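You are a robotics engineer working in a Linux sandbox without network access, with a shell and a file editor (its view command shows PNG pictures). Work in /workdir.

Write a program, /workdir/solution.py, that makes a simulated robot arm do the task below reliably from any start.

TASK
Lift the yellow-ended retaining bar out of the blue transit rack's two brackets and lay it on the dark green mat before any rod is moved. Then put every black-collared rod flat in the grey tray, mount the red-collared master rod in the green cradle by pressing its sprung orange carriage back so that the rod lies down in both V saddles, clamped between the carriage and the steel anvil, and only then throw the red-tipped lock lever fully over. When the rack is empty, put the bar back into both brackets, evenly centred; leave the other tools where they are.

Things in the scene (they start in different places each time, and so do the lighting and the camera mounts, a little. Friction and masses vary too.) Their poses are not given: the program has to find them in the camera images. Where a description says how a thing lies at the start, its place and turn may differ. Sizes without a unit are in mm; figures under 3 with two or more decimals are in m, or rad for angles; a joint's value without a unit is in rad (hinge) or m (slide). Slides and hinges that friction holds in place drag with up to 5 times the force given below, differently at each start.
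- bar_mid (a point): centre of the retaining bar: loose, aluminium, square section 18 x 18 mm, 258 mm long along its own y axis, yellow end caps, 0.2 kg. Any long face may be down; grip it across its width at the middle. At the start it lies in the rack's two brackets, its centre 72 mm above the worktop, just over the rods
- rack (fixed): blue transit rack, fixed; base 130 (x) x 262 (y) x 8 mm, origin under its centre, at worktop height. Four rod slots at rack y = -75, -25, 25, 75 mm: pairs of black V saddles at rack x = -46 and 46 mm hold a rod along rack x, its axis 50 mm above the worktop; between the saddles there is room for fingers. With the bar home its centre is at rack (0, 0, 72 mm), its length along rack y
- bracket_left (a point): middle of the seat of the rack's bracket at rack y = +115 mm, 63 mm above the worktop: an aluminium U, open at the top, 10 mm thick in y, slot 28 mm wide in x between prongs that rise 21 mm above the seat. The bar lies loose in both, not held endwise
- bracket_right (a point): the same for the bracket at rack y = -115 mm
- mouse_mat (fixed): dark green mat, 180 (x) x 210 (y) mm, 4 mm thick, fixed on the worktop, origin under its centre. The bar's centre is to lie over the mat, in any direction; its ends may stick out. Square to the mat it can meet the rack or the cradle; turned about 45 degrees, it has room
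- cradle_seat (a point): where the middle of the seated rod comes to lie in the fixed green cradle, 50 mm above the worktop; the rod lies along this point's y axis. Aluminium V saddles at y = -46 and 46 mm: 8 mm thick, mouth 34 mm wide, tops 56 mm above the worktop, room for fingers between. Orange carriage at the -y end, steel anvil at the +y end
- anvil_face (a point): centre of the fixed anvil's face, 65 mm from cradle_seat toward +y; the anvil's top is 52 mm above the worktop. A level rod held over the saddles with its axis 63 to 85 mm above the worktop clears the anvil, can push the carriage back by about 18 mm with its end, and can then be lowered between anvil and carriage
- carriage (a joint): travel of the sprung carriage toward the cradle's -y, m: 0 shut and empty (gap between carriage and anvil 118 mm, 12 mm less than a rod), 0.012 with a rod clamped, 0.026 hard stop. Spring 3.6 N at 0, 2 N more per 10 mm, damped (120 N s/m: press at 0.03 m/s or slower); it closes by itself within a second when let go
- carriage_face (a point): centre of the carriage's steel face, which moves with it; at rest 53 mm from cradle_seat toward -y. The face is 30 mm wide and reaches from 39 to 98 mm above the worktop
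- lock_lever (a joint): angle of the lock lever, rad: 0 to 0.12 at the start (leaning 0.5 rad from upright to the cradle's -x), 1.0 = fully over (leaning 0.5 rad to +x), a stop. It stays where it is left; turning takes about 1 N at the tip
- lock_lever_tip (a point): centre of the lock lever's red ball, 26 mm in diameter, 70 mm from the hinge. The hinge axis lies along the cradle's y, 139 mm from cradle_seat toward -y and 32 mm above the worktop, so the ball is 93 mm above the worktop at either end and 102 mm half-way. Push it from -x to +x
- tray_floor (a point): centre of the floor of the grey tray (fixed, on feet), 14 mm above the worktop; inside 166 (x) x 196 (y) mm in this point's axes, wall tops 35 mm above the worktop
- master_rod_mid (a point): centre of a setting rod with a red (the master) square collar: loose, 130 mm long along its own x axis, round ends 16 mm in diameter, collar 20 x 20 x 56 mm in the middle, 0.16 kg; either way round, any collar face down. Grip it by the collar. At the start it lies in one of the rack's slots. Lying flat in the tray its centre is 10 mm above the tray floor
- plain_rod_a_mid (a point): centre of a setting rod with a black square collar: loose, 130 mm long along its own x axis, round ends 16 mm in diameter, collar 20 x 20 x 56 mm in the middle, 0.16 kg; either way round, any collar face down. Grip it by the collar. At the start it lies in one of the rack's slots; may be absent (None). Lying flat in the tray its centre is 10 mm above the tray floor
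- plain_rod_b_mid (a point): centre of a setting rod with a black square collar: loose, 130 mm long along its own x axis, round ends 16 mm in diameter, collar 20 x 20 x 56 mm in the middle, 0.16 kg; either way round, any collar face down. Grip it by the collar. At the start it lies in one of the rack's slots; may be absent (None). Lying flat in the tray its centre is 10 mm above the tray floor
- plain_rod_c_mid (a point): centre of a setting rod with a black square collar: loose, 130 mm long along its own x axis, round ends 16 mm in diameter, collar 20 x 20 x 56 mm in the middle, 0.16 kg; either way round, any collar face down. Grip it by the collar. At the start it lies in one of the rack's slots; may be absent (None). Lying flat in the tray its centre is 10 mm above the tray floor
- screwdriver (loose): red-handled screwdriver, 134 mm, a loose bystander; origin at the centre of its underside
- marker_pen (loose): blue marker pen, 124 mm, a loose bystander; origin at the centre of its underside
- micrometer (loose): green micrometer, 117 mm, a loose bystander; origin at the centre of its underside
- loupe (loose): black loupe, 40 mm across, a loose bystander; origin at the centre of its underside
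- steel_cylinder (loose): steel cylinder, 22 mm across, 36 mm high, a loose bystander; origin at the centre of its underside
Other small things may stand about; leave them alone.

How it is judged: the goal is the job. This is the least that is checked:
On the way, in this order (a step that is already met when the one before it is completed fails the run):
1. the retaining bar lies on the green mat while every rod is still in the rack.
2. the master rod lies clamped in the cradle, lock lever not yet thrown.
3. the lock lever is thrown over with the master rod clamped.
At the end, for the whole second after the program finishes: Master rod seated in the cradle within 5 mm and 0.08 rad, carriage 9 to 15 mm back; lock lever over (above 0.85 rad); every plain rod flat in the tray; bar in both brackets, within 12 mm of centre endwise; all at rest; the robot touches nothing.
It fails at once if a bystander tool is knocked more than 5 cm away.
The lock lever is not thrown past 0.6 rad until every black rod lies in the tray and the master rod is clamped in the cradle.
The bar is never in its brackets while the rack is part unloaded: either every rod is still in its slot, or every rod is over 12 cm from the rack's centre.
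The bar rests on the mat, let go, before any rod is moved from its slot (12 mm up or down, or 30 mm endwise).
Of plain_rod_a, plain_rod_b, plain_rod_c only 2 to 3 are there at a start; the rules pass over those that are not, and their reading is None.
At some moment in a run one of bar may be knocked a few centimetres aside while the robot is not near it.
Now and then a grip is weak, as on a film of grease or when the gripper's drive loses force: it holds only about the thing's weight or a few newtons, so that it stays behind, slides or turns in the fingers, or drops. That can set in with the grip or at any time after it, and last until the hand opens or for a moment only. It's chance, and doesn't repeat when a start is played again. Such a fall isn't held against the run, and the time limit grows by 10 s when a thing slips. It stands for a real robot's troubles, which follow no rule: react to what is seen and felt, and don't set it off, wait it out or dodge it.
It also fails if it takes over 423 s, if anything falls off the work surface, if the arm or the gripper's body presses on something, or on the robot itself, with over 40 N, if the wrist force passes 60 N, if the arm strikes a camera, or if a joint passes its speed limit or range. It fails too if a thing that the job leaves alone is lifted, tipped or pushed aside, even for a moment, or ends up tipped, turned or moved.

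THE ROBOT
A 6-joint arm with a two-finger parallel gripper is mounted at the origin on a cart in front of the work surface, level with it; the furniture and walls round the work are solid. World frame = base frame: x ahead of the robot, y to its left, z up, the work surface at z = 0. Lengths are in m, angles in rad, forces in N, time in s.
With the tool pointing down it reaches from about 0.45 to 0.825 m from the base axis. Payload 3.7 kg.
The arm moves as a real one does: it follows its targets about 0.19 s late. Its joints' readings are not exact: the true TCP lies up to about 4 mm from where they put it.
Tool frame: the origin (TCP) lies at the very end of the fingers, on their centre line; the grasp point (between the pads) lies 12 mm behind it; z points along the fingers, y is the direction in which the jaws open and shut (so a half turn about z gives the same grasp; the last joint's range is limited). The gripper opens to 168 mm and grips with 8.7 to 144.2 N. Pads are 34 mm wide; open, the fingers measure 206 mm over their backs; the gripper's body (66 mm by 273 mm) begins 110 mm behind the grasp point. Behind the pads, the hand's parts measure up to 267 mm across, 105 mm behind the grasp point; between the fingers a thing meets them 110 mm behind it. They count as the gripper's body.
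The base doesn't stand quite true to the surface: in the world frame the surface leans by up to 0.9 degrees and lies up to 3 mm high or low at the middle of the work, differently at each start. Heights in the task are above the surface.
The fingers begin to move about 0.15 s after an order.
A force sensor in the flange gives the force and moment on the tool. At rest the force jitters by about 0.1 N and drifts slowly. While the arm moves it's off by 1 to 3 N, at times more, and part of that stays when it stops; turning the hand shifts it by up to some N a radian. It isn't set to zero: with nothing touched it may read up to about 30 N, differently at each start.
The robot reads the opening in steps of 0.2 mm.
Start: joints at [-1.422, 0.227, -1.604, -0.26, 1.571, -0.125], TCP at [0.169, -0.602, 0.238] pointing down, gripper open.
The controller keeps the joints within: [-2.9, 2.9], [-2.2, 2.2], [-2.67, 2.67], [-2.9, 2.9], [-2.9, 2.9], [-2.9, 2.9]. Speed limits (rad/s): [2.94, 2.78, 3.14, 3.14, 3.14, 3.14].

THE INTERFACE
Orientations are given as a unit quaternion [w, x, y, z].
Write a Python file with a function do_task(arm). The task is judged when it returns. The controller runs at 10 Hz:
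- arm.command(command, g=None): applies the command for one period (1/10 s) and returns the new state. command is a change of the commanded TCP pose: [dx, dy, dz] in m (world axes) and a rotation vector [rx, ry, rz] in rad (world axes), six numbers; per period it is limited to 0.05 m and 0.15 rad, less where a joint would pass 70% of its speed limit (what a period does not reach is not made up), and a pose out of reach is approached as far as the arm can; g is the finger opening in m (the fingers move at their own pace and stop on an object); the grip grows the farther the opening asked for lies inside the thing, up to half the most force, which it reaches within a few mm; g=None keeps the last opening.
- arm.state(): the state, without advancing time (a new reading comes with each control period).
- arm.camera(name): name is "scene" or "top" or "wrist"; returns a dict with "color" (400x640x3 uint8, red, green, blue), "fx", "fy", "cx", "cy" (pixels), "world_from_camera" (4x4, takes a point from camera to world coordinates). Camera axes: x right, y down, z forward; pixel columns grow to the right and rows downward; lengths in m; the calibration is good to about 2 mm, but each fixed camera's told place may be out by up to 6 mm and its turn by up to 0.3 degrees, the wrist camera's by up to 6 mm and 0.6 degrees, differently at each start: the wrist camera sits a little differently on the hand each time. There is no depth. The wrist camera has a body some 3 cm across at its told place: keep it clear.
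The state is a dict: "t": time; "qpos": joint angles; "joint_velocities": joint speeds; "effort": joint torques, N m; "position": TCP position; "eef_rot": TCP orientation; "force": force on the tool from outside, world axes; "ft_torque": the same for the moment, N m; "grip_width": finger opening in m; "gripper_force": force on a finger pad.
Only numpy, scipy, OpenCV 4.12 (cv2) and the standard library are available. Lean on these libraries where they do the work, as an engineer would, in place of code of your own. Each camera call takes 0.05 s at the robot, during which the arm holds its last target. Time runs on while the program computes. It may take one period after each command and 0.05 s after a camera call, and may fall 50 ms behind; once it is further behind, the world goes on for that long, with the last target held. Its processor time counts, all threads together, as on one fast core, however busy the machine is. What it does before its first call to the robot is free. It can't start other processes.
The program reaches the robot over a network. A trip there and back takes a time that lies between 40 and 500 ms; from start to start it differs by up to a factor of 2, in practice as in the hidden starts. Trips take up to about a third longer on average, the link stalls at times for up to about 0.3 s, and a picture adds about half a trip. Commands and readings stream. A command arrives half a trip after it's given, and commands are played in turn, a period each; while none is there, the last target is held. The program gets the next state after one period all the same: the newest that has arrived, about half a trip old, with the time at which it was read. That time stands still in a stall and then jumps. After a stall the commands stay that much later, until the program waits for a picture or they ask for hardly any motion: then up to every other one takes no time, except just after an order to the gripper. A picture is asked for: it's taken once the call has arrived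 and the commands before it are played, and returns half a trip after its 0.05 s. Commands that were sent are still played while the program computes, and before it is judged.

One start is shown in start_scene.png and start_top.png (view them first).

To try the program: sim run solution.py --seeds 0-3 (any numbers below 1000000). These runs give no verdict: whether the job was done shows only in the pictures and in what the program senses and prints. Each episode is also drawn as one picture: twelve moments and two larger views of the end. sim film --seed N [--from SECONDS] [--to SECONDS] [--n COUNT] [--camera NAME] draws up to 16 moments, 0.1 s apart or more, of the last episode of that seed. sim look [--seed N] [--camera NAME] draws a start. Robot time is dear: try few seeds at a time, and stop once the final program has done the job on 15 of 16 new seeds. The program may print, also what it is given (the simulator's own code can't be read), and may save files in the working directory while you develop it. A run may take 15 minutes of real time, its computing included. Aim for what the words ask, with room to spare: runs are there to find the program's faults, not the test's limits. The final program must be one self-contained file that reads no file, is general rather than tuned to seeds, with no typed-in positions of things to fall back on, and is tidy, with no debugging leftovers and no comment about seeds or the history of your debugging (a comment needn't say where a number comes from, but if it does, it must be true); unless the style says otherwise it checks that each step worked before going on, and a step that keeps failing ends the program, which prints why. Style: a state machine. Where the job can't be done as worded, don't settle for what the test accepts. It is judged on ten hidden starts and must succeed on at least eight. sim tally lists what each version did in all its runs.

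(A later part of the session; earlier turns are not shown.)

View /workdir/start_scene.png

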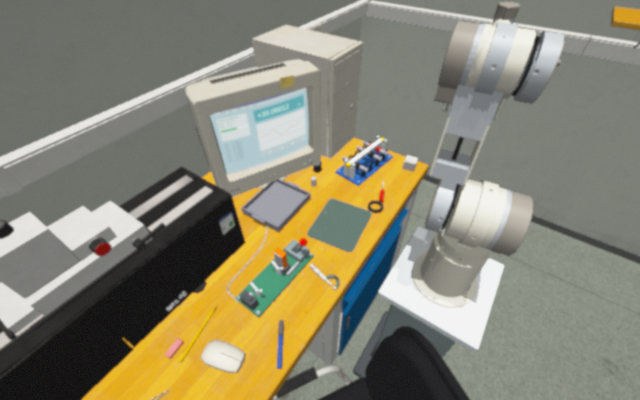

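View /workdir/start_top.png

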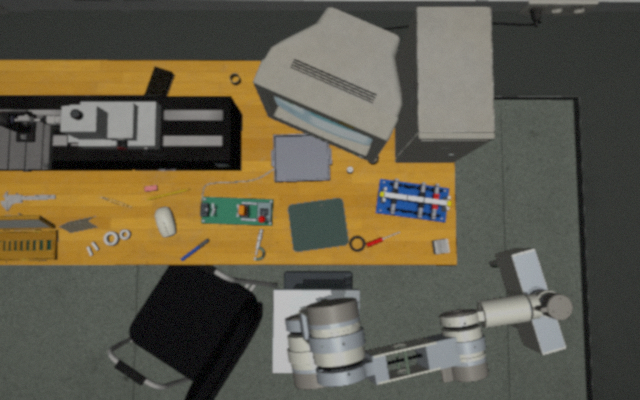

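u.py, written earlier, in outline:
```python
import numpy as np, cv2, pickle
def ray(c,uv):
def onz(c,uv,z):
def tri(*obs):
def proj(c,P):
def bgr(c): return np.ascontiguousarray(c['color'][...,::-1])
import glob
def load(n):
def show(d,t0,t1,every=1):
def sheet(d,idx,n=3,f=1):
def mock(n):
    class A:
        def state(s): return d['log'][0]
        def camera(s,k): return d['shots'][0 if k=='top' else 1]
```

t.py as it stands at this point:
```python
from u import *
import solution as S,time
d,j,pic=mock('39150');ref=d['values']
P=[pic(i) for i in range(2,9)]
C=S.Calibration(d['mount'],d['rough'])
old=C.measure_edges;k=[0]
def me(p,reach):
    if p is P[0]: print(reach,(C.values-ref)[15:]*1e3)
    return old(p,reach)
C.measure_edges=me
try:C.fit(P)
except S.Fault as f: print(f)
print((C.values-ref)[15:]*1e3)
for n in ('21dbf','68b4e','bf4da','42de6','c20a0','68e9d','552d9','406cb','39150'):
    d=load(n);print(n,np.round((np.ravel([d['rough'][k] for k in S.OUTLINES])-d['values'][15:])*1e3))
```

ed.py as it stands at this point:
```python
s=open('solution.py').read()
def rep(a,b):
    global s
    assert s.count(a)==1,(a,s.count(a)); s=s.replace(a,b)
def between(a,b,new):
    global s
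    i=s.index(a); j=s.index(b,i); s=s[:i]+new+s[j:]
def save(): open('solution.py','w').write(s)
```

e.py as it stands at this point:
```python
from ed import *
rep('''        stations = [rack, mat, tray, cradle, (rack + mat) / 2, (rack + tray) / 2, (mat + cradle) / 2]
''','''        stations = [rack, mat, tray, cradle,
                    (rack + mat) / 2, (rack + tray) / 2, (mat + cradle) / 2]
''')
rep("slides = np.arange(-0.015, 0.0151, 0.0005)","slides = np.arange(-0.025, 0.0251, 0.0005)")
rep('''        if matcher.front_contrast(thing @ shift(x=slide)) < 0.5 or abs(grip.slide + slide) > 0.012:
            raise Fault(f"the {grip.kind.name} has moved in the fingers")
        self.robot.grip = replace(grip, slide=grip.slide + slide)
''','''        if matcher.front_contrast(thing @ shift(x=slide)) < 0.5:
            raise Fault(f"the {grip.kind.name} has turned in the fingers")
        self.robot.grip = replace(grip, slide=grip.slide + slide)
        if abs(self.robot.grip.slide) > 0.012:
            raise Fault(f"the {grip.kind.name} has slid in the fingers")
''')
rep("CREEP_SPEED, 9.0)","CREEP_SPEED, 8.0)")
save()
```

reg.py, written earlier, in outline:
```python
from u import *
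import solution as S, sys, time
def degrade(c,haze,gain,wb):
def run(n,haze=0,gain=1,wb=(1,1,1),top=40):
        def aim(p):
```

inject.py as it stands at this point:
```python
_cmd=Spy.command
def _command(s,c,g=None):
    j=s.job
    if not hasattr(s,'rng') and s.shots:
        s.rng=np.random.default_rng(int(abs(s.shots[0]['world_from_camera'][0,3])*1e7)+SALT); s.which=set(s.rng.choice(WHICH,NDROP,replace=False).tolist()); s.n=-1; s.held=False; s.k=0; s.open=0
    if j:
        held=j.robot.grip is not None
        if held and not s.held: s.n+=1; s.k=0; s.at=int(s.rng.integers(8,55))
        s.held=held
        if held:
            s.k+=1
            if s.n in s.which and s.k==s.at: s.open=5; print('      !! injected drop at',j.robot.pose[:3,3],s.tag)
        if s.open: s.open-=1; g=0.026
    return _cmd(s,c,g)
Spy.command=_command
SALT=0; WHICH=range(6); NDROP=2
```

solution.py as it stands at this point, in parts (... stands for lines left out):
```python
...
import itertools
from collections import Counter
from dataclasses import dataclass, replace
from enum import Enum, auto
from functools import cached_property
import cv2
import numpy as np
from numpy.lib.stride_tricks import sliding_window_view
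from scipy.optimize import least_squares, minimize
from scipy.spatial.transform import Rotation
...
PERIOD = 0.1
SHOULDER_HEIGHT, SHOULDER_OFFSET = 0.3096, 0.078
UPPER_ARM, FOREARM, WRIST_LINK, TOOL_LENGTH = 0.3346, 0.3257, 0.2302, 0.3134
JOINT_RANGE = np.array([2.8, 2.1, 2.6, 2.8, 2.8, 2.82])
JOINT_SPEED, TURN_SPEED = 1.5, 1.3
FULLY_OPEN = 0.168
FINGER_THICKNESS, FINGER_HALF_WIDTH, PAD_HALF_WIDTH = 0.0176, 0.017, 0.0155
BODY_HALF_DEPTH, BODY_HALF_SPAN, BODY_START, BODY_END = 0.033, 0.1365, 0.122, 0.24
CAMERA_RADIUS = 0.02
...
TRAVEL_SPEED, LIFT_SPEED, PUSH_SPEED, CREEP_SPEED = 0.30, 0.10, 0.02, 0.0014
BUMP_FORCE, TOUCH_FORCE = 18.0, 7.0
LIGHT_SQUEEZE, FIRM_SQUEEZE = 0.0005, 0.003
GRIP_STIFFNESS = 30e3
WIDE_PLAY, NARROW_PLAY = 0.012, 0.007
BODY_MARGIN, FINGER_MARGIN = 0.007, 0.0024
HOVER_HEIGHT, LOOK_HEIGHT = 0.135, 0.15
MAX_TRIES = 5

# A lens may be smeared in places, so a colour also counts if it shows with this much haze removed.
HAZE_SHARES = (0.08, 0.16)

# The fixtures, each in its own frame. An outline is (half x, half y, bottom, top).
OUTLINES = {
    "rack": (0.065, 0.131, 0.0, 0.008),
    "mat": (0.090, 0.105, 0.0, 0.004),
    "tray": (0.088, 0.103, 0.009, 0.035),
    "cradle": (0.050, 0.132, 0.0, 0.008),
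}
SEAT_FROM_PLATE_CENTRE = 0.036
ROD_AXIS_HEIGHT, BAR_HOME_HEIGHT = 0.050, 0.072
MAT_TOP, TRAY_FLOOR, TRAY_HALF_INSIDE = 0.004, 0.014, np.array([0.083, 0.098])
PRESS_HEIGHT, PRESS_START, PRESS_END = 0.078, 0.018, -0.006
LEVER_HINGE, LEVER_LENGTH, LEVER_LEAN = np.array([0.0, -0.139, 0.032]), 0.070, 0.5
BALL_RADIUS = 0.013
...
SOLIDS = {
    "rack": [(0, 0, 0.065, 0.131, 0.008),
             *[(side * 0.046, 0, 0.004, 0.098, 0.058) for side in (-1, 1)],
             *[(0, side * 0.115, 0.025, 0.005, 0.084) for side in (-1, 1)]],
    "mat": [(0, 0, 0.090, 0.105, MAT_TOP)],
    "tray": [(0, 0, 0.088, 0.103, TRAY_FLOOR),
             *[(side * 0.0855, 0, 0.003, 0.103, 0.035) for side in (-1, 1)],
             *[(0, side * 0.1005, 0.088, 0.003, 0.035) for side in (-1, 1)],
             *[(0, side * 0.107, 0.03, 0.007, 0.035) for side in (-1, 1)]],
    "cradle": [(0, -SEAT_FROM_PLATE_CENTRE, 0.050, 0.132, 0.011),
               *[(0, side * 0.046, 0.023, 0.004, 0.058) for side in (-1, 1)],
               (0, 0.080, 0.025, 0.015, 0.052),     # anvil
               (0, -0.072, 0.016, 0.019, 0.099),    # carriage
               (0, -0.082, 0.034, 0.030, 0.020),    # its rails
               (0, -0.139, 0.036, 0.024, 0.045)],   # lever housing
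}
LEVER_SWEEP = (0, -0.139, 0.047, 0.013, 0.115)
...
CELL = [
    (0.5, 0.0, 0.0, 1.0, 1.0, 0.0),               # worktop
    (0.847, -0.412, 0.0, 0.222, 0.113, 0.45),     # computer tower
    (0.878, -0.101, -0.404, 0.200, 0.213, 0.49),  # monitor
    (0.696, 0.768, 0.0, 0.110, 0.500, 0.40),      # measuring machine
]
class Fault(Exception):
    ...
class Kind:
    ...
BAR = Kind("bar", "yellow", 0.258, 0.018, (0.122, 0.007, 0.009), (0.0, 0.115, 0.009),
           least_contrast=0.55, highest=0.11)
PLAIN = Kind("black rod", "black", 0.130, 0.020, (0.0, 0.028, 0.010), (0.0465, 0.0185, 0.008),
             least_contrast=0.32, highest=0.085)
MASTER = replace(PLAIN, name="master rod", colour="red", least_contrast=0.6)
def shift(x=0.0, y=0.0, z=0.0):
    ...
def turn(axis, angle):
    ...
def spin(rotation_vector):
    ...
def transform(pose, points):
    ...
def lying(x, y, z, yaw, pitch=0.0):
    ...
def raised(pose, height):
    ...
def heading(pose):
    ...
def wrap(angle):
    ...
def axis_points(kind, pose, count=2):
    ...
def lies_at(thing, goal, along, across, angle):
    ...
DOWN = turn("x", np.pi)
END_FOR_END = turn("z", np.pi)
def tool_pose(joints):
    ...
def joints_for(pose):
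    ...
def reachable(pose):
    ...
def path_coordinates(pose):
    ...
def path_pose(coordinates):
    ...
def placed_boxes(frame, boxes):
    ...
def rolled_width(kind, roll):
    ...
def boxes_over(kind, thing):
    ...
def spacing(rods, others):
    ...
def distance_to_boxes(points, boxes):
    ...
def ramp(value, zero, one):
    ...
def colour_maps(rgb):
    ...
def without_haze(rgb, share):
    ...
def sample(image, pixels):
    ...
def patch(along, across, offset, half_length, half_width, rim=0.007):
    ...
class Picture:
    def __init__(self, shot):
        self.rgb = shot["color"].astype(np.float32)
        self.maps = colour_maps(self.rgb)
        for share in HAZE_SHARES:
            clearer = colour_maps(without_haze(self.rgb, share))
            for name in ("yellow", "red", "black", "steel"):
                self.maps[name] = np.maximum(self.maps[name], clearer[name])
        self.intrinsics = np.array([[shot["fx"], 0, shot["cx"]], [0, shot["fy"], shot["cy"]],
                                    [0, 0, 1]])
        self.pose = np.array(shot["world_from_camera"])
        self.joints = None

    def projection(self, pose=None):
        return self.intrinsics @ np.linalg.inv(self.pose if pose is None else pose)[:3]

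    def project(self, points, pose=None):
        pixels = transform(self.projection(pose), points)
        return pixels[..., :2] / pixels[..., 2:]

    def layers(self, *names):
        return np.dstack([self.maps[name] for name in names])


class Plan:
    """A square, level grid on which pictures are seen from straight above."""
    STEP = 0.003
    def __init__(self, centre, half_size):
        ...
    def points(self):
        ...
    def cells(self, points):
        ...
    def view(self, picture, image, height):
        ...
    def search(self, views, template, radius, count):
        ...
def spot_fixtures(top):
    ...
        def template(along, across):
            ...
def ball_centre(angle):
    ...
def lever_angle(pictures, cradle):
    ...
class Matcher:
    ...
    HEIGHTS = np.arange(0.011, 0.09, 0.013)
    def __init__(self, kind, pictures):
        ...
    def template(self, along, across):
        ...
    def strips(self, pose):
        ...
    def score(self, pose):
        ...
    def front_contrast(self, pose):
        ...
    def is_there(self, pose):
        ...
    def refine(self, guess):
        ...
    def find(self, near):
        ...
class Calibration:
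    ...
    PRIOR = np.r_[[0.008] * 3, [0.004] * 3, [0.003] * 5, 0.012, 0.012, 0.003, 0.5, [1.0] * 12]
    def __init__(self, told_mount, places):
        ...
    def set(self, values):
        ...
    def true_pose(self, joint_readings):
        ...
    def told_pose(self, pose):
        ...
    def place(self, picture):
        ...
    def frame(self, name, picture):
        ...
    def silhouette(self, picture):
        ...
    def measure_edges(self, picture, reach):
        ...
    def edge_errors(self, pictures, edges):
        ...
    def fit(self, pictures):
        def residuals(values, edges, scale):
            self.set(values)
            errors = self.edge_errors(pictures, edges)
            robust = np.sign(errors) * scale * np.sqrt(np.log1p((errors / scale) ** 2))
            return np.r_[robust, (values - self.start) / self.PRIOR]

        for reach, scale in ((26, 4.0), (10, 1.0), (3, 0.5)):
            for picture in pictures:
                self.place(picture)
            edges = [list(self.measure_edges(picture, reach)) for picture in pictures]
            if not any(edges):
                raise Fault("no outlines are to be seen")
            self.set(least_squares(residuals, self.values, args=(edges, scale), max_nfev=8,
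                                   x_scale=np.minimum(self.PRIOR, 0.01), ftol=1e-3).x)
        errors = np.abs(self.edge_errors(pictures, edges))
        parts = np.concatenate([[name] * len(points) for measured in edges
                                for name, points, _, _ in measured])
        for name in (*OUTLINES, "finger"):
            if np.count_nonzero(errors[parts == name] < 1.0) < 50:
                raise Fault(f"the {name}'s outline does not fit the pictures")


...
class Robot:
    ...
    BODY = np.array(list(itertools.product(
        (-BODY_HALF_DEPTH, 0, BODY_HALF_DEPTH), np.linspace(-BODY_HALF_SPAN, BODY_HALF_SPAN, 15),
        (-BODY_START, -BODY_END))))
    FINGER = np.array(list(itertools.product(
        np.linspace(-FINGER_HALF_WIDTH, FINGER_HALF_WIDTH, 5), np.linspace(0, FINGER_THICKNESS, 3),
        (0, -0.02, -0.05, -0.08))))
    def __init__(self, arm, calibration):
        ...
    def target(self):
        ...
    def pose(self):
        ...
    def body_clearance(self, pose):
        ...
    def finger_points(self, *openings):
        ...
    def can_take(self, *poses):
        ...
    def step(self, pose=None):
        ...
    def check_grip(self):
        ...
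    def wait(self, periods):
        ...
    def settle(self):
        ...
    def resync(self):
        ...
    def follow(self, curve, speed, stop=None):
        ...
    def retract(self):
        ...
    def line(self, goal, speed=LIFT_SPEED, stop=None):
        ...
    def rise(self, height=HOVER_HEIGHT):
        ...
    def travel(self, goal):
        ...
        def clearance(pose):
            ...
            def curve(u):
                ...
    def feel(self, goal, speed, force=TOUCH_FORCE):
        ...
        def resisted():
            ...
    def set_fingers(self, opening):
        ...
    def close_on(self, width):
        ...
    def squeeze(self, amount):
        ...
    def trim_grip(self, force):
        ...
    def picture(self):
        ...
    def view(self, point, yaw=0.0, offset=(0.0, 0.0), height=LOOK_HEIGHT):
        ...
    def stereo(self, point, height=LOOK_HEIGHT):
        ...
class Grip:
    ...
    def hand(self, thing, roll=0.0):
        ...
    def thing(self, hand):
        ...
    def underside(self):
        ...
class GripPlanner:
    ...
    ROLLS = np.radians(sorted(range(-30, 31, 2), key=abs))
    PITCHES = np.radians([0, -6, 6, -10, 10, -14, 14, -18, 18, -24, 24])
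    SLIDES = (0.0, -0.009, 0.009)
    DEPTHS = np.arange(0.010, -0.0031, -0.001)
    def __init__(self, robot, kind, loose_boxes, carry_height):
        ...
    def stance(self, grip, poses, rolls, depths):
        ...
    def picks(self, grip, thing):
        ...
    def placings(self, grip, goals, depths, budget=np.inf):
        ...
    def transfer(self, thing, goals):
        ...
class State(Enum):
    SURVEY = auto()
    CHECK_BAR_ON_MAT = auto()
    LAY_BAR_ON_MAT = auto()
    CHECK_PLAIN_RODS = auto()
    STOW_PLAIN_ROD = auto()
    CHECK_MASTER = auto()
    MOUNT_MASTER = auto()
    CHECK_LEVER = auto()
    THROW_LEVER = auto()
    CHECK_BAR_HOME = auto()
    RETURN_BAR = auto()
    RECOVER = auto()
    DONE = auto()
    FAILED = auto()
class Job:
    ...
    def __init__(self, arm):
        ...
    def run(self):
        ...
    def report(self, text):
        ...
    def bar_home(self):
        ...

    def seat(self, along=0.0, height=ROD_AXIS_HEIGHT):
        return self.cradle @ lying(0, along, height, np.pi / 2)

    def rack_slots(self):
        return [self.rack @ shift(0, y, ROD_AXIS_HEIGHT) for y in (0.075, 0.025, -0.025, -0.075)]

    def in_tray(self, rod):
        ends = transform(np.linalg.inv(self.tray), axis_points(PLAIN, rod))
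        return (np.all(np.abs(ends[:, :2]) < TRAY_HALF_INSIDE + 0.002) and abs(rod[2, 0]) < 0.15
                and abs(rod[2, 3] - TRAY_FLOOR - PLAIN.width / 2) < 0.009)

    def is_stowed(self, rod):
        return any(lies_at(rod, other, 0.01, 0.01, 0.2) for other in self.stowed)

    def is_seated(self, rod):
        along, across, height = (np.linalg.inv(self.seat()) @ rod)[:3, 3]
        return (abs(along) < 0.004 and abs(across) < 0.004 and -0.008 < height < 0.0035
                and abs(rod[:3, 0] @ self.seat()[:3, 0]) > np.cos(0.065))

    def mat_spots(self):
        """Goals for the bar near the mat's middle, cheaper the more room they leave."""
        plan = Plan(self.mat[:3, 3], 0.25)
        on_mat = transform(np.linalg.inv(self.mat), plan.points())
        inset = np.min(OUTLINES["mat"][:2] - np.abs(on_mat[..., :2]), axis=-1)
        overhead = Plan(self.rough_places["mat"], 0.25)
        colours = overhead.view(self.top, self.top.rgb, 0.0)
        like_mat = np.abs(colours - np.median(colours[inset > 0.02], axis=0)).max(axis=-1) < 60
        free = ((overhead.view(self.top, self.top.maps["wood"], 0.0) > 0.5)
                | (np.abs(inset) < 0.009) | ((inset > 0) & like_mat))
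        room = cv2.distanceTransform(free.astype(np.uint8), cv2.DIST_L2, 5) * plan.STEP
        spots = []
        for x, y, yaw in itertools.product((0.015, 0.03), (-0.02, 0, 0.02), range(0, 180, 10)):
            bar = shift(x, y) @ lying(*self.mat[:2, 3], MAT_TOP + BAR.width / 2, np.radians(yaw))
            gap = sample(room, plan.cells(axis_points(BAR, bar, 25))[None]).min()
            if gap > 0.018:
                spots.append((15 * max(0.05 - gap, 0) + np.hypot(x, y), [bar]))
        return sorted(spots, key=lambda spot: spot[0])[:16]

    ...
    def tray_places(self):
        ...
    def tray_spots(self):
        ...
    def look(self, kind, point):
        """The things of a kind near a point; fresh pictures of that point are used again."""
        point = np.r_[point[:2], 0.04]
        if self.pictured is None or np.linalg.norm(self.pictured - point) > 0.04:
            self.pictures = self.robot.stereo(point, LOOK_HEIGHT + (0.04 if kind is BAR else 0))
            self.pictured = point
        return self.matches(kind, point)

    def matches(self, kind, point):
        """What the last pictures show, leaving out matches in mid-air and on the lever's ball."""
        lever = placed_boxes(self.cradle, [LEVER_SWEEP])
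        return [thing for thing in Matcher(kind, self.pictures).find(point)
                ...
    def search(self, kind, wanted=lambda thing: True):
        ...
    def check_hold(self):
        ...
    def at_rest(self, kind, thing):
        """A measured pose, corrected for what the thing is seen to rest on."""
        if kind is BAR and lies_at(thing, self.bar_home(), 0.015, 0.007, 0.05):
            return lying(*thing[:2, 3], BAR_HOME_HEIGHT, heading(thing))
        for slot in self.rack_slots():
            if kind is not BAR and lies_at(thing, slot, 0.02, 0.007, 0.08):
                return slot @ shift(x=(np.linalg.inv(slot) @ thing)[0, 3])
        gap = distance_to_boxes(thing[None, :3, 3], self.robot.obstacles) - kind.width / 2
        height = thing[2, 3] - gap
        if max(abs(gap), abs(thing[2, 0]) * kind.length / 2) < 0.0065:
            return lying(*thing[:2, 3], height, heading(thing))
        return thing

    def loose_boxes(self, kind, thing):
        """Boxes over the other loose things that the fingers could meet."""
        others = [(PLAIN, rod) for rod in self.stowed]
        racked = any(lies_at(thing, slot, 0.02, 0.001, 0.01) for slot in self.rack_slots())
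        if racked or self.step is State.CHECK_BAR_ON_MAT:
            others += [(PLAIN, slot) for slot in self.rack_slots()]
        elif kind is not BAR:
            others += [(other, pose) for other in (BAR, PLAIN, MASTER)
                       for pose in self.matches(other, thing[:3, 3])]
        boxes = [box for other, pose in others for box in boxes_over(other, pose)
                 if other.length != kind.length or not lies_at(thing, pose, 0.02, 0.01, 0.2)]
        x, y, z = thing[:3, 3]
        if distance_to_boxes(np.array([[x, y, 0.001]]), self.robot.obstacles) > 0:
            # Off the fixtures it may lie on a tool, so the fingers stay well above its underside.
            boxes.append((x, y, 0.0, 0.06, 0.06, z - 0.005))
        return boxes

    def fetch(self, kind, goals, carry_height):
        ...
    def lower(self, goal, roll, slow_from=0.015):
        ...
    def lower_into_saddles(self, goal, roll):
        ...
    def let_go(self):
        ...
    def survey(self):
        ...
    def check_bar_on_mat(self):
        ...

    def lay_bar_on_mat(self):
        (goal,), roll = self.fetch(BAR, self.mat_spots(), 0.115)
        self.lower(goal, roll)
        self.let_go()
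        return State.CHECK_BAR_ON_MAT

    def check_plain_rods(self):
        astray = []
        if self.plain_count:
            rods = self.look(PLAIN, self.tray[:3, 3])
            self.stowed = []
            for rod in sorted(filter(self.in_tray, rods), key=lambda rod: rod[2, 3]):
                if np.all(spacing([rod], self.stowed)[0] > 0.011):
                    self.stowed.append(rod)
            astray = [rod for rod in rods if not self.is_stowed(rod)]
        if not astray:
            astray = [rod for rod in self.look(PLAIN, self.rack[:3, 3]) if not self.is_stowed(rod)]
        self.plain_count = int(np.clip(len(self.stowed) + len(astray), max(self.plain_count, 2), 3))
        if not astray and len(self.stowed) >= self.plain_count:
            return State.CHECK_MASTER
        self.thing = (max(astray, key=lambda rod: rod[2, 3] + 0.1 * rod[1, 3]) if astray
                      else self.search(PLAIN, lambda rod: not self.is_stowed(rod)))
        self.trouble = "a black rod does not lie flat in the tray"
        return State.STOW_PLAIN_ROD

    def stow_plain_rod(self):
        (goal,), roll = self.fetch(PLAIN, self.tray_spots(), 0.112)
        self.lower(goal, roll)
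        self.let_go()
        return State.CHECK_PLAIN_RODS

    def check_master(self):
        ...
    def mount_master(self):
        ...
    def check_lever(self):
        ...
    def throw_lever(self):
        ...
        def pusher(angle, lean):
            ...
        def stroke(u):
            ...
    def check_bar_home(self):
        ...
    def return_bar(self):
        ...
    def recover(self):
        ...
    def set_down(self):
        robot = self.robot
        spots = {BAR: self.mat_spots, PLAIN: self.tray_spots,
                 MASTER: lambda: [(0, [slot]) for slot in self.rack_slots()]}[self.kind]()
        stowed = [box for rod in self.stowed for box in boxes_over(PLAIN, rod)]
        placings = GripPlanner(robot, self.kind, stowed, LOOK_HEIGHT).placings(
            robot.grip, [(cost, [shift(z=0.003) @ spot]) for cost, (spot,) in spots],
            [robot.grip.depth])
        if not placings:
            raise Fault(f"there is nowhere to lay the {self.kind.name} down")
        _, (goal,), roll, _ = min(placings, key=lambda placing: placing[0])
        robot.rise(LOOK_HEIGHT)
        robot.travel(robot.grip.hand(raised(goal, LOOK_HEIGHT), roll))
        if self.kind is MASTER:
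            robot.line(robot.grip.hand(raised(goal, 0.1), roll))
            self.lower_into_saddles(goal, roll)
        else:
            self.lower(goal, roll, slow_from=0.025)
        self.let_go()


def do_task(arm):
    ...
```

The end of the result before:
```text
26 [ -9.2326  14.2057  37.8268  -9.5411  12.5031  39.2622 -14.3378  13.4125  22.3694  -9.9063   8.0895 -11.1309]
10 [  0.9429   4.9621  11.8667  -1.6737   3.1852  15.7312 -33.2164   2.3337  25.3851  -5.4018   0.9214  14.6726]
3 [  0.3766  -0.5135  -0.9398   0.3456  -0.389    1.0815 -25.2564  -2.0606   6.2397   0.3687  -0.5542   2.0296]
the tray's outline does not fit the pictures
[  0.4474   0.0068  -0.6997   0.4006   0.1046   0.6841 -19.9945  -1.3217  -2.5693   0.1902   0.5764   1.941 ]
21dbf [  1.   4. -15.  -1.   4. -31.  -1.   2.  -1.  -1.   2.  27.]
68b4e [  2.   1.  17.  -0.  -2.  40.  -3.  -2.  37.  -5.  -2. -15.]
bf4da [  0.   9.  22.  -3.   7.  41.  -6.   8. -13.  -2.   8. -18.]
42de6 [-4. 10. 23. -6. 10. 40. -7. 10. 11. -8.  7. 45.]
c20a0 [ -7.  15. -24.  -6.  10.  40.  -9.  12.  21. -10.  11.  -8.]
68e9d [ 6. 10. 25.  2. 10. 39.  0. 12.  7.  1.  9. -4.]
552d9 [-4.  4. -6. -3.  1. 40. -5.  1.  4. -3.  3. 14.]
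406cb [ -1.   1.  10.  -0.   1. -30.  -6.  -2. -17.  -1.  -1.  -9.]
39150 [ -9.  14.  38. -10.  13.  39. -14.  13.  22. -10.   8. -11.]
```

```bash
cd /workdir; cat > t.py <<'E'
from u import *
import solution as S,time
d,j,pic=mock('39150');ref=d['values']
P=[pic(i) for i in range(2,9)]
C=S.Calibration(d['mount'],d['rough'])
for i,p in enumerate(P):
    C.place(p);im=d['shots'][i+2]['color'].copy()
    for name,pts,seen,n in C.measure_edges(p,26):
        for a,b in zip(p.project(S.transform(C.frame(name,p),pts)),seen):
            cv2.line(im,tuple(a.astype(int).tolist()),tuple(b.astype(int).tolist()),(255,0,255) if name=='tray' else (0,255,255),1);cv2.circle(im,tuple(b.astype(int).tolist()),2,(255,0,0),-1)
    d['shots'][i+2]['color']=im
sheet(d,[3,5,6,7],2)
E
OMP_NUM_THREADS=1 python t.py
```

View /workdir/m.png

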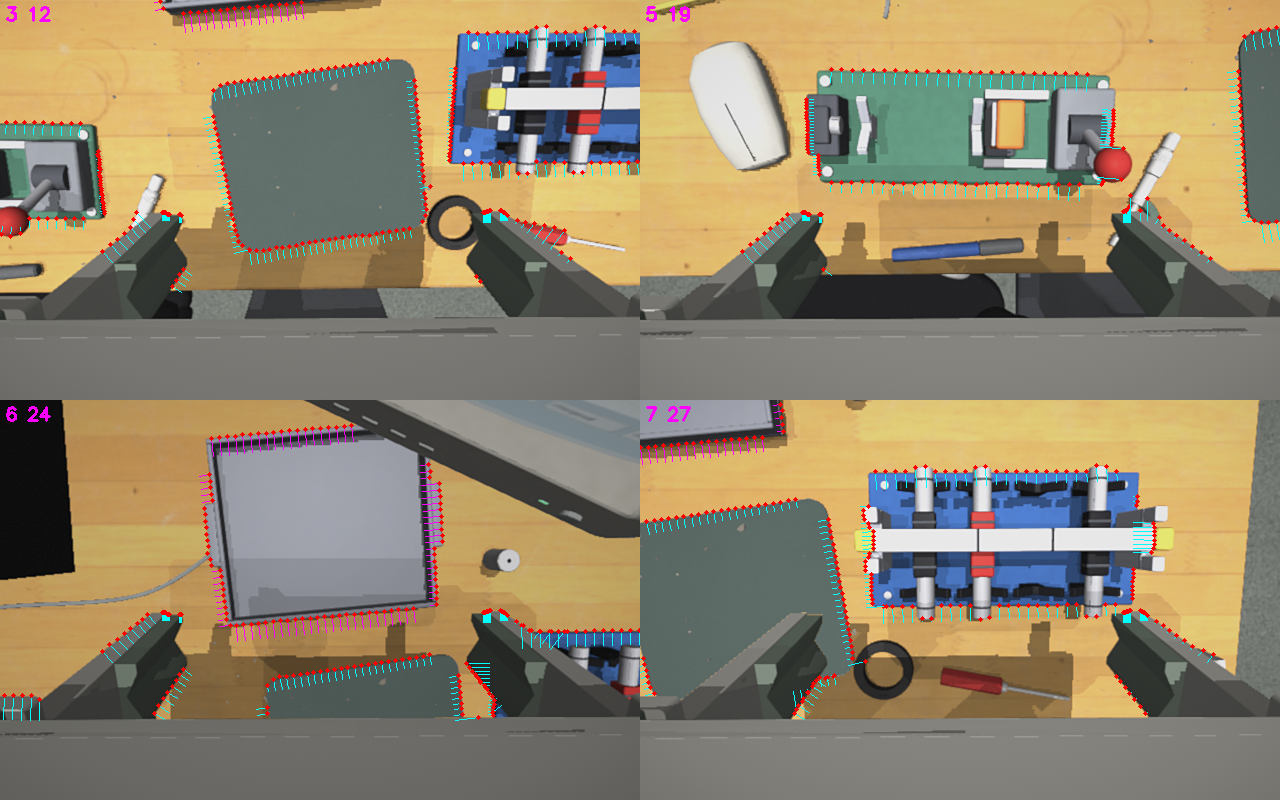

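```bash
cd /workdir; cat > e.py <<'E'
from ed import *
rep("((26, 4.0), (10, 1.0), (3, 0.5))","((32, 25.0), (18, 4.0), (8, 1.0), (3, 0.5))")
rep('''    def layers(self, *names):''','''    def blank(self, points):
        """Leaves what lies behind the hull of these points out of the search for loose things."""
        hull = cv2.convexHull(self.project(points).astype(np.int32))
        for name in LOOSE_COLOURS:
            cv2.fillConvexPoly(self.maps[name], hull, 0.0)

    def layers(self, *names):''')
rep('''for name in ("yellow", "red", "black", "steel"):''','''for name in LOOSE_COLOURS:''')
rep('''HAZE_SHARES = (0.08, 0.16)
''','''HAZE_SHARES = (0.08, 0.16)
LOOSE_COLOURS = ("yellow", "red", "black", "steel")
''')
rep('''            self.pictured = point
        return self.matches(kind, point)
''','''            self.pictured = point
        for picture in self.pictures:
            hand = self.calibration.true_pose(picture.joints)
            for finger in np.split(self.robot.finger_points(FULLY_OPEN), 2):
                picture.blank(transform(hand, finger))
        return self.matches(kind, point)
''')
between('''    def check_plain_rods(self):''','''    def stow_plain_rod(self):''','''    def check_plain_rods(self):
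        rods = self.look(PLAIN, self.tray[:3, 3]) if self.plain_count else []
        self.stowed = []
        for rod in sorted(filter(self.in_tray, rods), key=lambda rod: rod[2, 3]):
            if np.all(spacing([rod], self.stowed)[0] > 0.011):
                self.stowed.append(rod)
        racked = [rod for rod in self.look(PLAIN, self.rack[:3, 3]) if self.slot_of(rod) is not None]
        seen = len(self.stowed) + len(racked)
        self.plain_count = int(np.clip(seen, max(self.plain_count, 2), 3))
        if seen < self.plain_count:
            self.thing = self.search(PLAIN, self.is_astray)
        elif racked:
            self.thing = max(racked, key=lambda rod: rod[1, 3])
        else:
            return State.CHECK_MASTER
        self.trouble = "a black rod does not lie flat in the tray"
        return State.STOW_PLAIN_ROD

''')
rep('''    def is_stowed(self, rod):
        return any(lies_at(rod, other, 0.01, 0.01, 0.2) for other in self.stowed)
''','''    def is_astray(self, rod):
        stowed = any(lies_at(rod, other, 0.01, 0.01, 0.2) for other in self.stowed)
        return not stowed and self.slot_of(rod) is None
''')
rep('''    def in_tray(self, rod):''','''    def slot_of(self, rod):
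        return next((slot for slot in self.rack_slots() if lies_at(rod, slot, 0.02, 0.007, 0.08)),
                    None)

    def in_tray(self, rod):''')
rep('''        for slot in self.rack_slots():
            if kind is not BAR and lies_at(thing, slot, 0.02, 0.007, 0.08):
                return slot @ shift(x=(np.linalg.inv(slot) @ thing)[0, 3])
''','''        if kind is not BAR and (slot := self.slot_of(thing)) is not None:
            return slot @ shift(x=(np.linalg.inv(slot) @ thing)[0, 3])
''')
rep('''        racked = any(lies_at(thing, slot, 0.02, 0.001, 0.01) for slot in self.rack_slots())
        if racked or self.step is State.CHECK_BAR_ON_MAT:''','''        if self.slot_of(thing) is not None or self.step is State.CHECK_BAR_ON_MAT:''')
rep('''        racked = [rod for rod in self.look(PLAIN, self.rack[:3, 3]) if self.slot_of(rod) is not None]
''','''        rods = self.look(PLAIN, self.rack[:3, 3])
        racked = [rod for rod in rods if self.slot_of(rod) is not None]
''')
rep('''        spots = {BAR: self.mat_spots, PLAIN: self.tray_spots,
                 MASTER: lambda: [(0, [slot]) for slot in self.rack_slots()]}[self.kind]()
''','''        spots = {BAR: self.mat_spots, PLAIN: self.tray_spots, MASTER: self.rack_spots}[self.kind]()
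''')
rep('''    def mat_spots(self):''','''    def rack_spots(self):
        """Goals for a rod in the empty rack; off centre, they leave room for a grip that has slid."""
        return [(10 * abs(along), [slot @ shift(x=along)])
                for along in (0.0, -0.006, 0.006, -0.011, 0.011) for slot in self.rack_slots()]

    def mat_spots(self):''')
save()
E
python e.py; awk 'length>100{print FILENAME": "FNR": "length": "$0}' solution.py
cat > t.py <<'E'
from u import *
import solution as S,time,sys
g=np.random.default_rng(0)
for n in sys.argv[1:]:
    d,j,pic=mock(n);ref=d['values'];P=[pic(i) for i in range(2,9)];out=[]
    for k in range(7):
        off=np.r_[g.uniform(-1,1,2)*.010,0]*(k>0)
        C=S.Calibration(d['mount'],{m:v+off+(k>0)*g.normal(0,1,3)*[.002,.002,.02] for m,v in d['rough'].items()});t=time.process_time()
        try:C.fit(P);out.append(f"{np.abs((C.values-ref)[15:].reshape(4,3)[:,:2]).max()*1e3:.1f}")
        except S.Fault as f: out.append(str(f))
    print(n,out,round(time.process_time()-t,1))
E
export OMP_NUM_THREADS=1; python t.py 21dbf 68b4e bf4da & python t.py 42de6 c20a0 & python t.py 68e9d 552d9 & python t.py 406cb 39150; wait
cat > t2.py <<'E'
from u import *
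import solution as S
d,j,pic=mock('39150');o=[]
for i in (19,20):
    p=pic(i)
    for f in np.split(j.robot.finger_points(S.FULLY_OPEN),2): p.blank(S.transform(j.calibration.true_pose(p.joints),f))
    o.append(np.dstack([p.maps['steel'],p.maps['steel'],p.maps['black']])*255)
cv2.imwrite('m.png',np.hstack(o))
E
python t2.py
```

View /workdir/m.png

```text
solution.py: 1042: 102:         """Goals for a rod in the empty rack; off centre, they leave room for a grip that has slid."""
42de6 ['0.1', '0.1', '0.0', '0.0', '0.1', '0.1', '0.0'] 1.0
c20a0 ['0.0', '0.0', '0.0', '0.0', '0.0', '0.0', '0.0'] 1.0
68e9d ['0.0', '0.0', '0.0', '0.0', '0.0', '0.0', '0.0'] 1.0
552d9 ['0.0', '0.0', '0.0', '0.0', '0.0', '0.0', '0.0'] 1.1
406cb ['0.0', '0.0', '0.1', '0.0', '0.0', '0.0', '0.0'] 1.2
39150 ['0.2', '0.2', '0.2', '0.2', '0.2', '0.2', '0.2'] 1.1
21dbf ['0.1', '0.1', '0.1', '0.1', '0.1', '0.1', '0.1'] 1.0
68b4e ['0.2', '0.2', '0.2', '0.2', '0.2', '0.2', '0.2'] 1.0
bf4da ['0.1', '0.1', '0.0', '0.1', '0.0', '0.1', '0.0'] 1.0
[ WARN:0@1.774] global loadsave.cpp:1063 imwrite_ Unsupported depth image for selected encoder is fallbacked to CV_8U.
```

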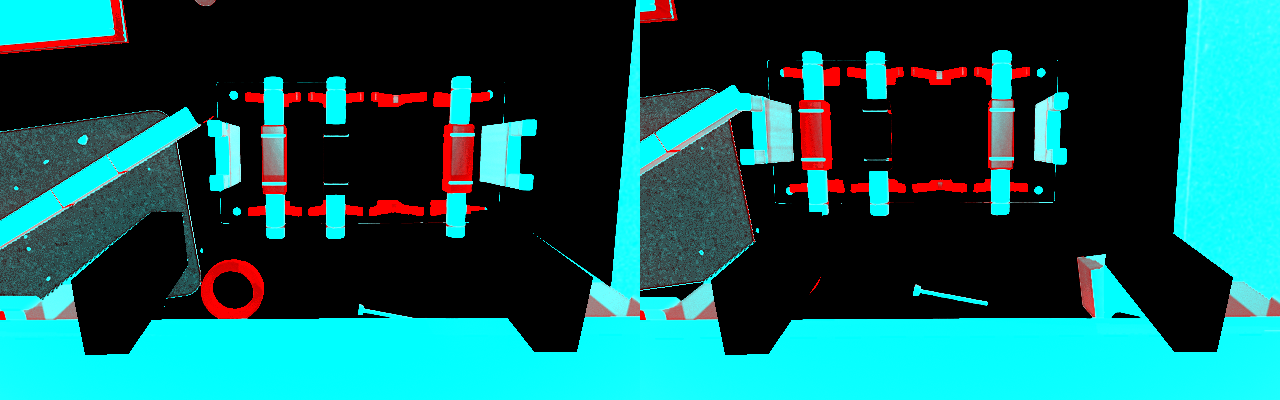

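```bash
cd /workdir; python - <<'E'
from ed import *
rep('"""Goals for a rod in the empty rack; off centre, they leave room for a grip that has slid."""','"""Goals for a rod in the empty rack; those off centre suit a grip that has slid."""')
save()
E
cat > t.py <<'E'
from reg import *
def crit(m,pose):
    strips=m.strips(pose);c=(strips*m.weights)[...,0].sum(axis=(1,2));o=[c.min(),c.mean()]
    a=[]
    for half in (m.along<0,m.along>0):
        col,st=(strips[:,half&(m.weights[...,p]>0)].mean(axis=(0,1)) for p in (0,1));a+=[[col[0]-st[0],st[1]]]
    return np.round(o+list(np.min(a,0)),2)
for n in sys.argv[1:]:
    d,j,pic=mock(n);i=9;top=min(d['n'],24 if n=='39150' else 44)
    while i<top-1:
        a,b=d['shots'][i:i+2]
        if not(a['tag']==b['tag']=='/picture') or (n=='39150' and i<14): i+=1; continue
        P=[pic(i),pic(i+1)]
        def aim(p):
            s=p.pose[:3,:3]@[0,-.13,1];return p.pose[:3,3]+s*(.04-p.pose[2,3])/s[2]
        near=(aim(P[0])+aim(P[1]))/2
        j.pictures=P;j.pictured=np.r_[near[:2],.04]
        old={k:j.matches(k,near) for k in (S.BAR,S.PLAIN,S.MASTER)}
        for k in old:
            new=j.look(k,near);m=S.Matcher(k,P)
            for T in old[k]:
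                e=min([np.linalg.norm((T-U)[:3,3]) for U in new]+[1])
                if e>.0015: print(n,i,k.name,'CHANGED',round(e*1e3,1),desc(j,T),crit(m,T))
            for T in new:
                c=crit(m,T)
                if c[0]<.4 or c[2]<.4 or c[3]<.7: print(n,i,k.name,'weak',desc(j,T),c)
        i+=2
    for slide in (0,.012,-.018,.025):
        r=[]
        for pitch,depth in ((0,.01),(-.1,.01),(0,.001)):
            r.append(len(S.GripPlanner(j.robot,S.MASTER,[],S.LOOK_HEIGHT).placings(S.Grip(S.MASTER,pitch,slide,depth),[(c,[S.shift(z=.003)@s]) for c,(s,) in j.rack_spots()],[depth])))
        if min(r)==0: print(n,'setdown',slide,r)
E
export OMP_NUM_THREADS=1; python t.py 21dbf 68b4e bf4da >o_1.txt & python t.py 42de6 c20a0 >o_2.txt & python t.py 68e9d 552d9 >o_3.txt & python t.py 406cb 39150 >o_4.txt; wait; cat o_[1-4].txt
```

```text
552d9 12 black rod weak rack(0.4,-24.7,50.9) y-0 p-0 [0.45 0.49 0.39 0.85]
552d9 16 black rod weak rack(0.4,-24.7,50.9) y-0 p-0 [0.46 0.49 0.39 0.85]
39150 19 black rod CHANGED 103.8 rack(-105.1,91.2,66.5) y-19 p-7 [-0.    0.17  0.13  0.5 ]
```

```bash
cd /workdir; cat solution.py hook.py inject.py weak.py > dev.py; sed -i 's/^SALT=0; WHICH=range(6); NDROP=2/SALT=5; WHICH=[1]; NDROP=1/; s/s.rng.integers(8,55)/s.rng.integers(16,24)/' dev.py;  sim run dev.py --seeds 23,24 2>&1 | cut -c1-170 | grep -v 'closed w\|lowered'
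```

```text
seed 23: ran (216.67 s, 36.21 s of it while the program computed)
  peaks (forces smoothed over 0.04 s; joint_speed as a share of its limit): {'wrist_N': 10.04, 'joint_speed': 0.46}
  printed:
    d/r_406cb
       2.6 s  SURVEY
          cal [  5.8255  -0.4988  -4.1348  -0.9126  -2.1815   3.4239  -1.0819   5.4129   2.3784  -1.1144   5.0317   6.7673   5.0743  -2.605  296.1502] 
          [ 0.4526 -0.3524  0.0247  0.3923 -0.0068  0.1348  0.6225  0.02   -0.088   0.453   0.3008 -0.0256]
      31.4 s  CHECK_BAR_ON_MAT
          see bar rack (-0.2,-0.5,71.2) yaw -89.9 pitch 1.1 score 1.31
      31.4 s  LAY_BAR_ON_MAT
          plan: hand yaw -88 tilt 0 slide 0.0 goal (422.3,-6.8,13.0) yaw -120.0 pitch 0.0
          pitch 0 depth 6.0 goalroll 0 w 17.7 f 72
      57.2 s  CHECK_BAR_ON_MAT
          see bar mat (-22.8,13.4,12.6) yaw 60.1 pitch -0.3 score 1.22
      63.6 s  CHECK_PLAIN_RODS
          see black rod rack (2.9,-74.9,51.2) yaw -0.1 pitch -0.1 score 1.32
          see black rod rack (-3.2,25.5,51.7) yaw -0.0 pitch -0.5 score 1.26
          see black rod rack (-2.4,76.2,50.4) yaw 0.1 pitch -0.6 score 1.28
      71.0 s  STOW_PLAIN_ROD
          plan: hand yaw 1 tilt 6 slide 0.0 goal (619.8,80.4,24.0) yaw -5.0 pitch 0.0
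          !! injected drop at [ 0.4579 -0.2587  0.1064] /stow_plain_rod/fetch/travel
      85.6 s  the black rod slipped out of the fingers
      85.6 s  RECOVER
      87.3 s  CHECK_PLAIN_RODS
          see black rod tray (-73.6,-120.3,11.1) yaw -2.5 pitch -1.8 score 0.84
          see black rod rack (2.9,-74.9,51.1) yaw -0.2 pitch -0.1 score 1.32
          see black rod rack (-3.1,25.6,51.4) yaw -0.1 pitch -0.1 score 1.25
          see black rod tray (-73.3,-120.3,11.3) yaw -1.9 pitch -0.1 score 0.84
     118.3 s  STOW_PLAIN_ROD
          see black rod tray (-73.6,-120.5,10.7) yaw -2.2 pitch -1.2 score 0.84
     118.3 s  the hand has no room to move the black rod from where it lies
     118.3 s  RECOVER
     118.3 s  CHECK_PLAIN_RODS
          see black rod tray (-73.7,-120.5,10.6) yaw -2.3 pitch -1.3 score 0.84
          see black rod rack (2.8,-74.9,51.0) yaw -0.2 pitch -0.4 score 1.32
          see black rod rack (-3.2,25.6,51.4) yaw -0.1 pitch -0.1 score 1.25
          see black rod tray (-73.9,-120.9,8.8) yaw -2.6 pitch -2.5 score 1.14
     140.5 s  STOW_PLAIN_ROD
          see black rod tray (-73.9,-120.9,8.8) yaw -2.5 pitch -2.7 score 1.14
     140.5 s  the hand has no room to move the black rod from where it lies
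     140.5 s  RECOVER
     140.5 s  CHECK_PLAIN_RODS
          see black rod tray (-73.3,-120.3,11.5) yaw -2.0 pitch -0.2 score 0.84
          see black rod rack (2.8,-74.9,51.2) yaw -0.2 pitch -0.3 score 1.32
          see black rod rack (-3.1,25.6,51.4) yaw -0.1 pitch 0.2 score 1.25
          see black rod tray (-73.9,-120.9,9.3) yaw -2.5 pitch -3.0 score 1.14
     164.8 s  STOW_PLAIN_ROD
          see black rod tray (-73.9,-120.9,9.3) yaw -2.5 pitch -2.9 score 1.14
     164.8 s  the hand has no room to move the black rod from where it lies
     164.8 s  RECOVER
     164.8 s  CHECK_PLAIN_RODS
          see black rod tray (-73.8,-120.4,10.8) yaw -2.5 pitch -2.3 score 0.84
          see black rod rack (2.8,-74.9,51.1) yaw -0.2 pitch -0.3 score 1.32
          see black rod rack (-3.2,25.6,51.4) yaw -0.1 pitch -0.2 score 1.25
          see black rod tray (-73.9,-120.9,9.2) yaw -2.5 pitch -2.9 score 1.14
     189.1 s  STOW_PLAIN_ROD
          see black rod tray (-73.9,-120.9,9.5) yaw -2.5 pitch -2.8 score 1.14
     189.1 s  the hand has no room to move the black rod from where it lies
     189.1 s  RECOVER
     189.1 s  CHECK_PLAIN_RODS
          see black rod tray (-73.0,-119.7,13.2) yaw -1.9 pitch -1.0 score 0.84
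          see black rod rack (2.9,-74.9,51.0) yaw -0.1 pitch -0.2 score 1.32
          see black rod rack (-3.1,25.6,51.4) yaw 0.0 pitch -0.2 score 1.25
          see black rod tray (-73.9,-120.9,9.1) yaw -2.5 pitch -2.8 score 1.14
     213.4 s  giving up, CHECK_PLAIN_RODS keeps failing: a black rod does not lie flat in the tray
     213.4 s  FAILED
seed 24: ran (384.21 s, 35.08 s of it while the program computed)
  peaks (forces smoothed over 0.04 s; joint_speed as a share of its limit): {'wrist_N': 24.68, 'joint_speed': 0.44}
  printed:
    d/r_39150
       2.6 s  SURVEY
          cal [ -1.5094   4.0108   4.8741   4.0108   4.4809  -0.9798  -1.1628   5.1103   1.5124  -0.9146   3.4659 -11.1251  13.756   -0.8007 359.5068] 
          [ 0.4522 -0.2753 -0.0041  0.3926 -0.0067  0.1353  0.6314  0.0436  0.0837  0.384   0.3637 -0.0222]
      29.5 s  CHECK_BAR_ON_MAT
          see bar rack (0.1,0.9,71.2) yaw -89.9 pitch 0.4 score 1.32
      29.5 s  LAY_BAR_ON_MAT
          plan: hand yaw -90 tilt 0 slide 0.0 goal (422.6,13.3,13.0) yaw -50.0 pitch 0.0
          pitch 0 depth 6.0 goalroll 0 w 17.7 f 72
      54.5 s  CHECK_BAR_ON_MAT
          see bar mat (-38.4,52.0,14.4) yaw -55.9 pitch 1.1 score 1.05
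      65.6 s  CHECK_PLAIN_RODS
          see black rod rack (-3.8,75.4,49.9) yaw -0.1 pitch 1.0 score 1.13
          see black rod rack (-3.2,-75.4,49.7) yaw 0.2 pitch 0.4 score 1.06
      72.6 s  STOW_PLAIN_ROD
          plan: hand yaw -0 tilt 0 slide 0.0 goal (618.4,102.7,24.0) yaw 4.8 pitch 0.0
          !! injected drop at [ 0.4495 -0.2009  0.1012] /stow_plain_rod/fetch/travel
      86.4 s  the black rod slipped out of the fingers
      86.4 s  RECOVER
      87.9 s  CHECK_PLAIN_RODS
          see black rod rack (-3.2,-75.3,49.9) yaw 0.1 pitch 0.1 score 1.06
          see black rod rack (49.0,151.6,15.6) yaw 16.2 pitch -6.8 score 0.93
          see black rod mat (93.8,-128.5,9.1) yaw 5.2 pitch 1.2 score 1.14
     124.6 s  STOW_PLAIN_ROD
          see black rod mat (93.8,-128.4,9.0) yaw 5.2 pitch 0.9 score 1.14
          plan: hand yaw 13 tilt 0 slide 0.0 goal (618.4,102.7,24.0) yaw 4.8 pitch 0.0
          pitch 0 depth -1.0 goalroll 0 w 19.8 f 30
     149.8 s  CHECK_PLAIN_RODS
          see black rod tray (-8.9,59.7,28.6) yaw 0.4 pitch -4.3 score 0.96
          see black rod rack (-3.2,-75.5,49.5) yaw 0.2 pitch 0.5 score 1.07
     161.1 s  STOW_PLAIN_ROD
          plan: hand yaw -0 tilt 6 slide 0.0 goal (623.4,43.0,24.0) yaw 4.8 pitch 0.0
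          pitch -6 depth 5.0 goalroll 0 w 19.8 f 72
     184.7 s  CHECK_PLAIN_RODS
          see black rod tray (-9.3,0.3,27.5) yaw -0.2 pitch -4.3 score 0.95
          see black rod tray (-8.8,59.8,28.1) yaw 0.1 pitch -3.9 score 0.96
     196.8 s  CHECK_MASTER
          see master rod rack (-4.0,25.0,51.8) yaw 0.1 pitch 0.3 score 1.36
     196.8 s  MOUNT_MASTER
          plan: hand yaw -0 tilt 0 slide 0.0 goal (384.7,393.7,50.0) yaw 88.7 pitch 0.0
          pitch 0 depth 10.0 goalroll 0 w 19.8 f 72
          slide 0.5
          !! weak grip
     219.9 s  the master rod has slid in the fingers
     219.9 s  RECOVER
     248.8 s  CHECK_MASTER
          see master rod rack (-0.3,75.3,52.1) yaw 0.1 pitch -0.7 score 1.38
     253.5 s  MOUNT_MASTER
          plan: hand yaw -0 tilt 0 slide 0.0 goal (384.7,393.7,50.0) yaw 88.7 pitch 0.0
          pitch 0 depth 10.0 goalroll 0 w 20.0 f 27
          slide 1.0
          slide 2.0
     296.0 s  CHECK_MASTER
          see master rod seat (-0.1,-1.5,51.7) yaw -90.2 pitch 0.6 score 1.24
          see master rod seat (-26.8,-142.0,82.0) yaw 83.8 pitch 30.4 score 0.94
     301.7 s  CHECK_LEVER
          see master rod seat (-0.1,-1.4,51.6) yaw -90.1 pitch 0.6 score 1.24
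          see master rod seat (-27.4,-146.6,74.2) yaw 82.9 pitch 29.6 score 0.95
          lever 0.12
     301.7 s  THROW_LEVER
     318.3 s  CHECK_LEVER
          see master rod seat (-0.1,-1.4,50.8) yaw -90.2 pitch -0.1 score 1.25
          lever 0.99
     323.0 s  CHECK_BAR_HOME
          see bar mat (-38.7,52.1,13.4) yaw -56.0 pitch 0.3 score 1.31
     330.3 s  RETURN_BAR
          plan: hand yaw -49 tilt 14 slide 0.0 goal (452.2,-275.3,72.0) yaw -90.2 pitch 0.0
     334.3 s  the bar has moved since it was seen
     334.3 s  RECOVER
     334.3 s  CHECK_BAR_HOME
          see bar mat (-38.7,52.2,13.8) yaw -56.0 pitch 0.7 score 1.31
     340.2 s  RETURN_BAR
          plan: hand yaw -48 tilt 14 slide 0.0 goal (452.2,-275.3,72.0) yaw -90.2 pitch 0.0
     344.5 s  the bar has moved since it was seen
     344.5 s  RECOVER
     344.5 s  CHECK_BAR_HOME
          see bar mat (-38.6,52.1,13.7) yaw -56.0 pitch 0.4 score 1.31
     350.4 s  RETURN_BAR
          plan: hand yaw -48 tilt 14 slide 0.0 goal (452.2,-275.3,72.0) yaw -90.2 pitch 0.0
     354.5 s  the bar has moved since it was seen
     354.5 s  RECOVER
     355.5 s  CHECK_BAR_HOME
          see bar mat (-38.8,52.4,13.8) yaw -55.9 pitch 0.8 score 1.31
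     360.4 s  RETURN_BAR
          plan: hand yaw -48 tilt 14 slide 0.0 goal (452.2,-275.3,72.0) yaw -90.2 pitch 0.0
     364.5 s  the bar has moved since it was seen
     364.5 s  RECOVER
     364.5 s  CHECK_BAR_HOME
          see bar mat (-38.6,52.1,13.6) yaw -56.0 pitch 0.4 score 1.31
     370.7 s  RETURN_BAR
          plan: hand yaw -49 tilt 14 slide 0.0 goal (452.2,-275.3,72.0) yaw -90.2 pitch 0.0
     374.7 s  the bar has moved since it was seen
     374.7 s  RECOVER
     375.8 s  CHECK_BAR_HOME
          see bar mat (-38.8,52.3,13.6) yaw -56.0 pitch 0.7 score 1.31
     380.8 s  giving up, CHECK_BAR_HOME keeps failing: the bar does not lie centred in both brackets
     380.8 s  FAILED
seed 23 drawn, picture: /workdir/pics/film_23_23.png
seed 24 drawn, picture: /workdir/pics/film_23_24.png
2 run
```

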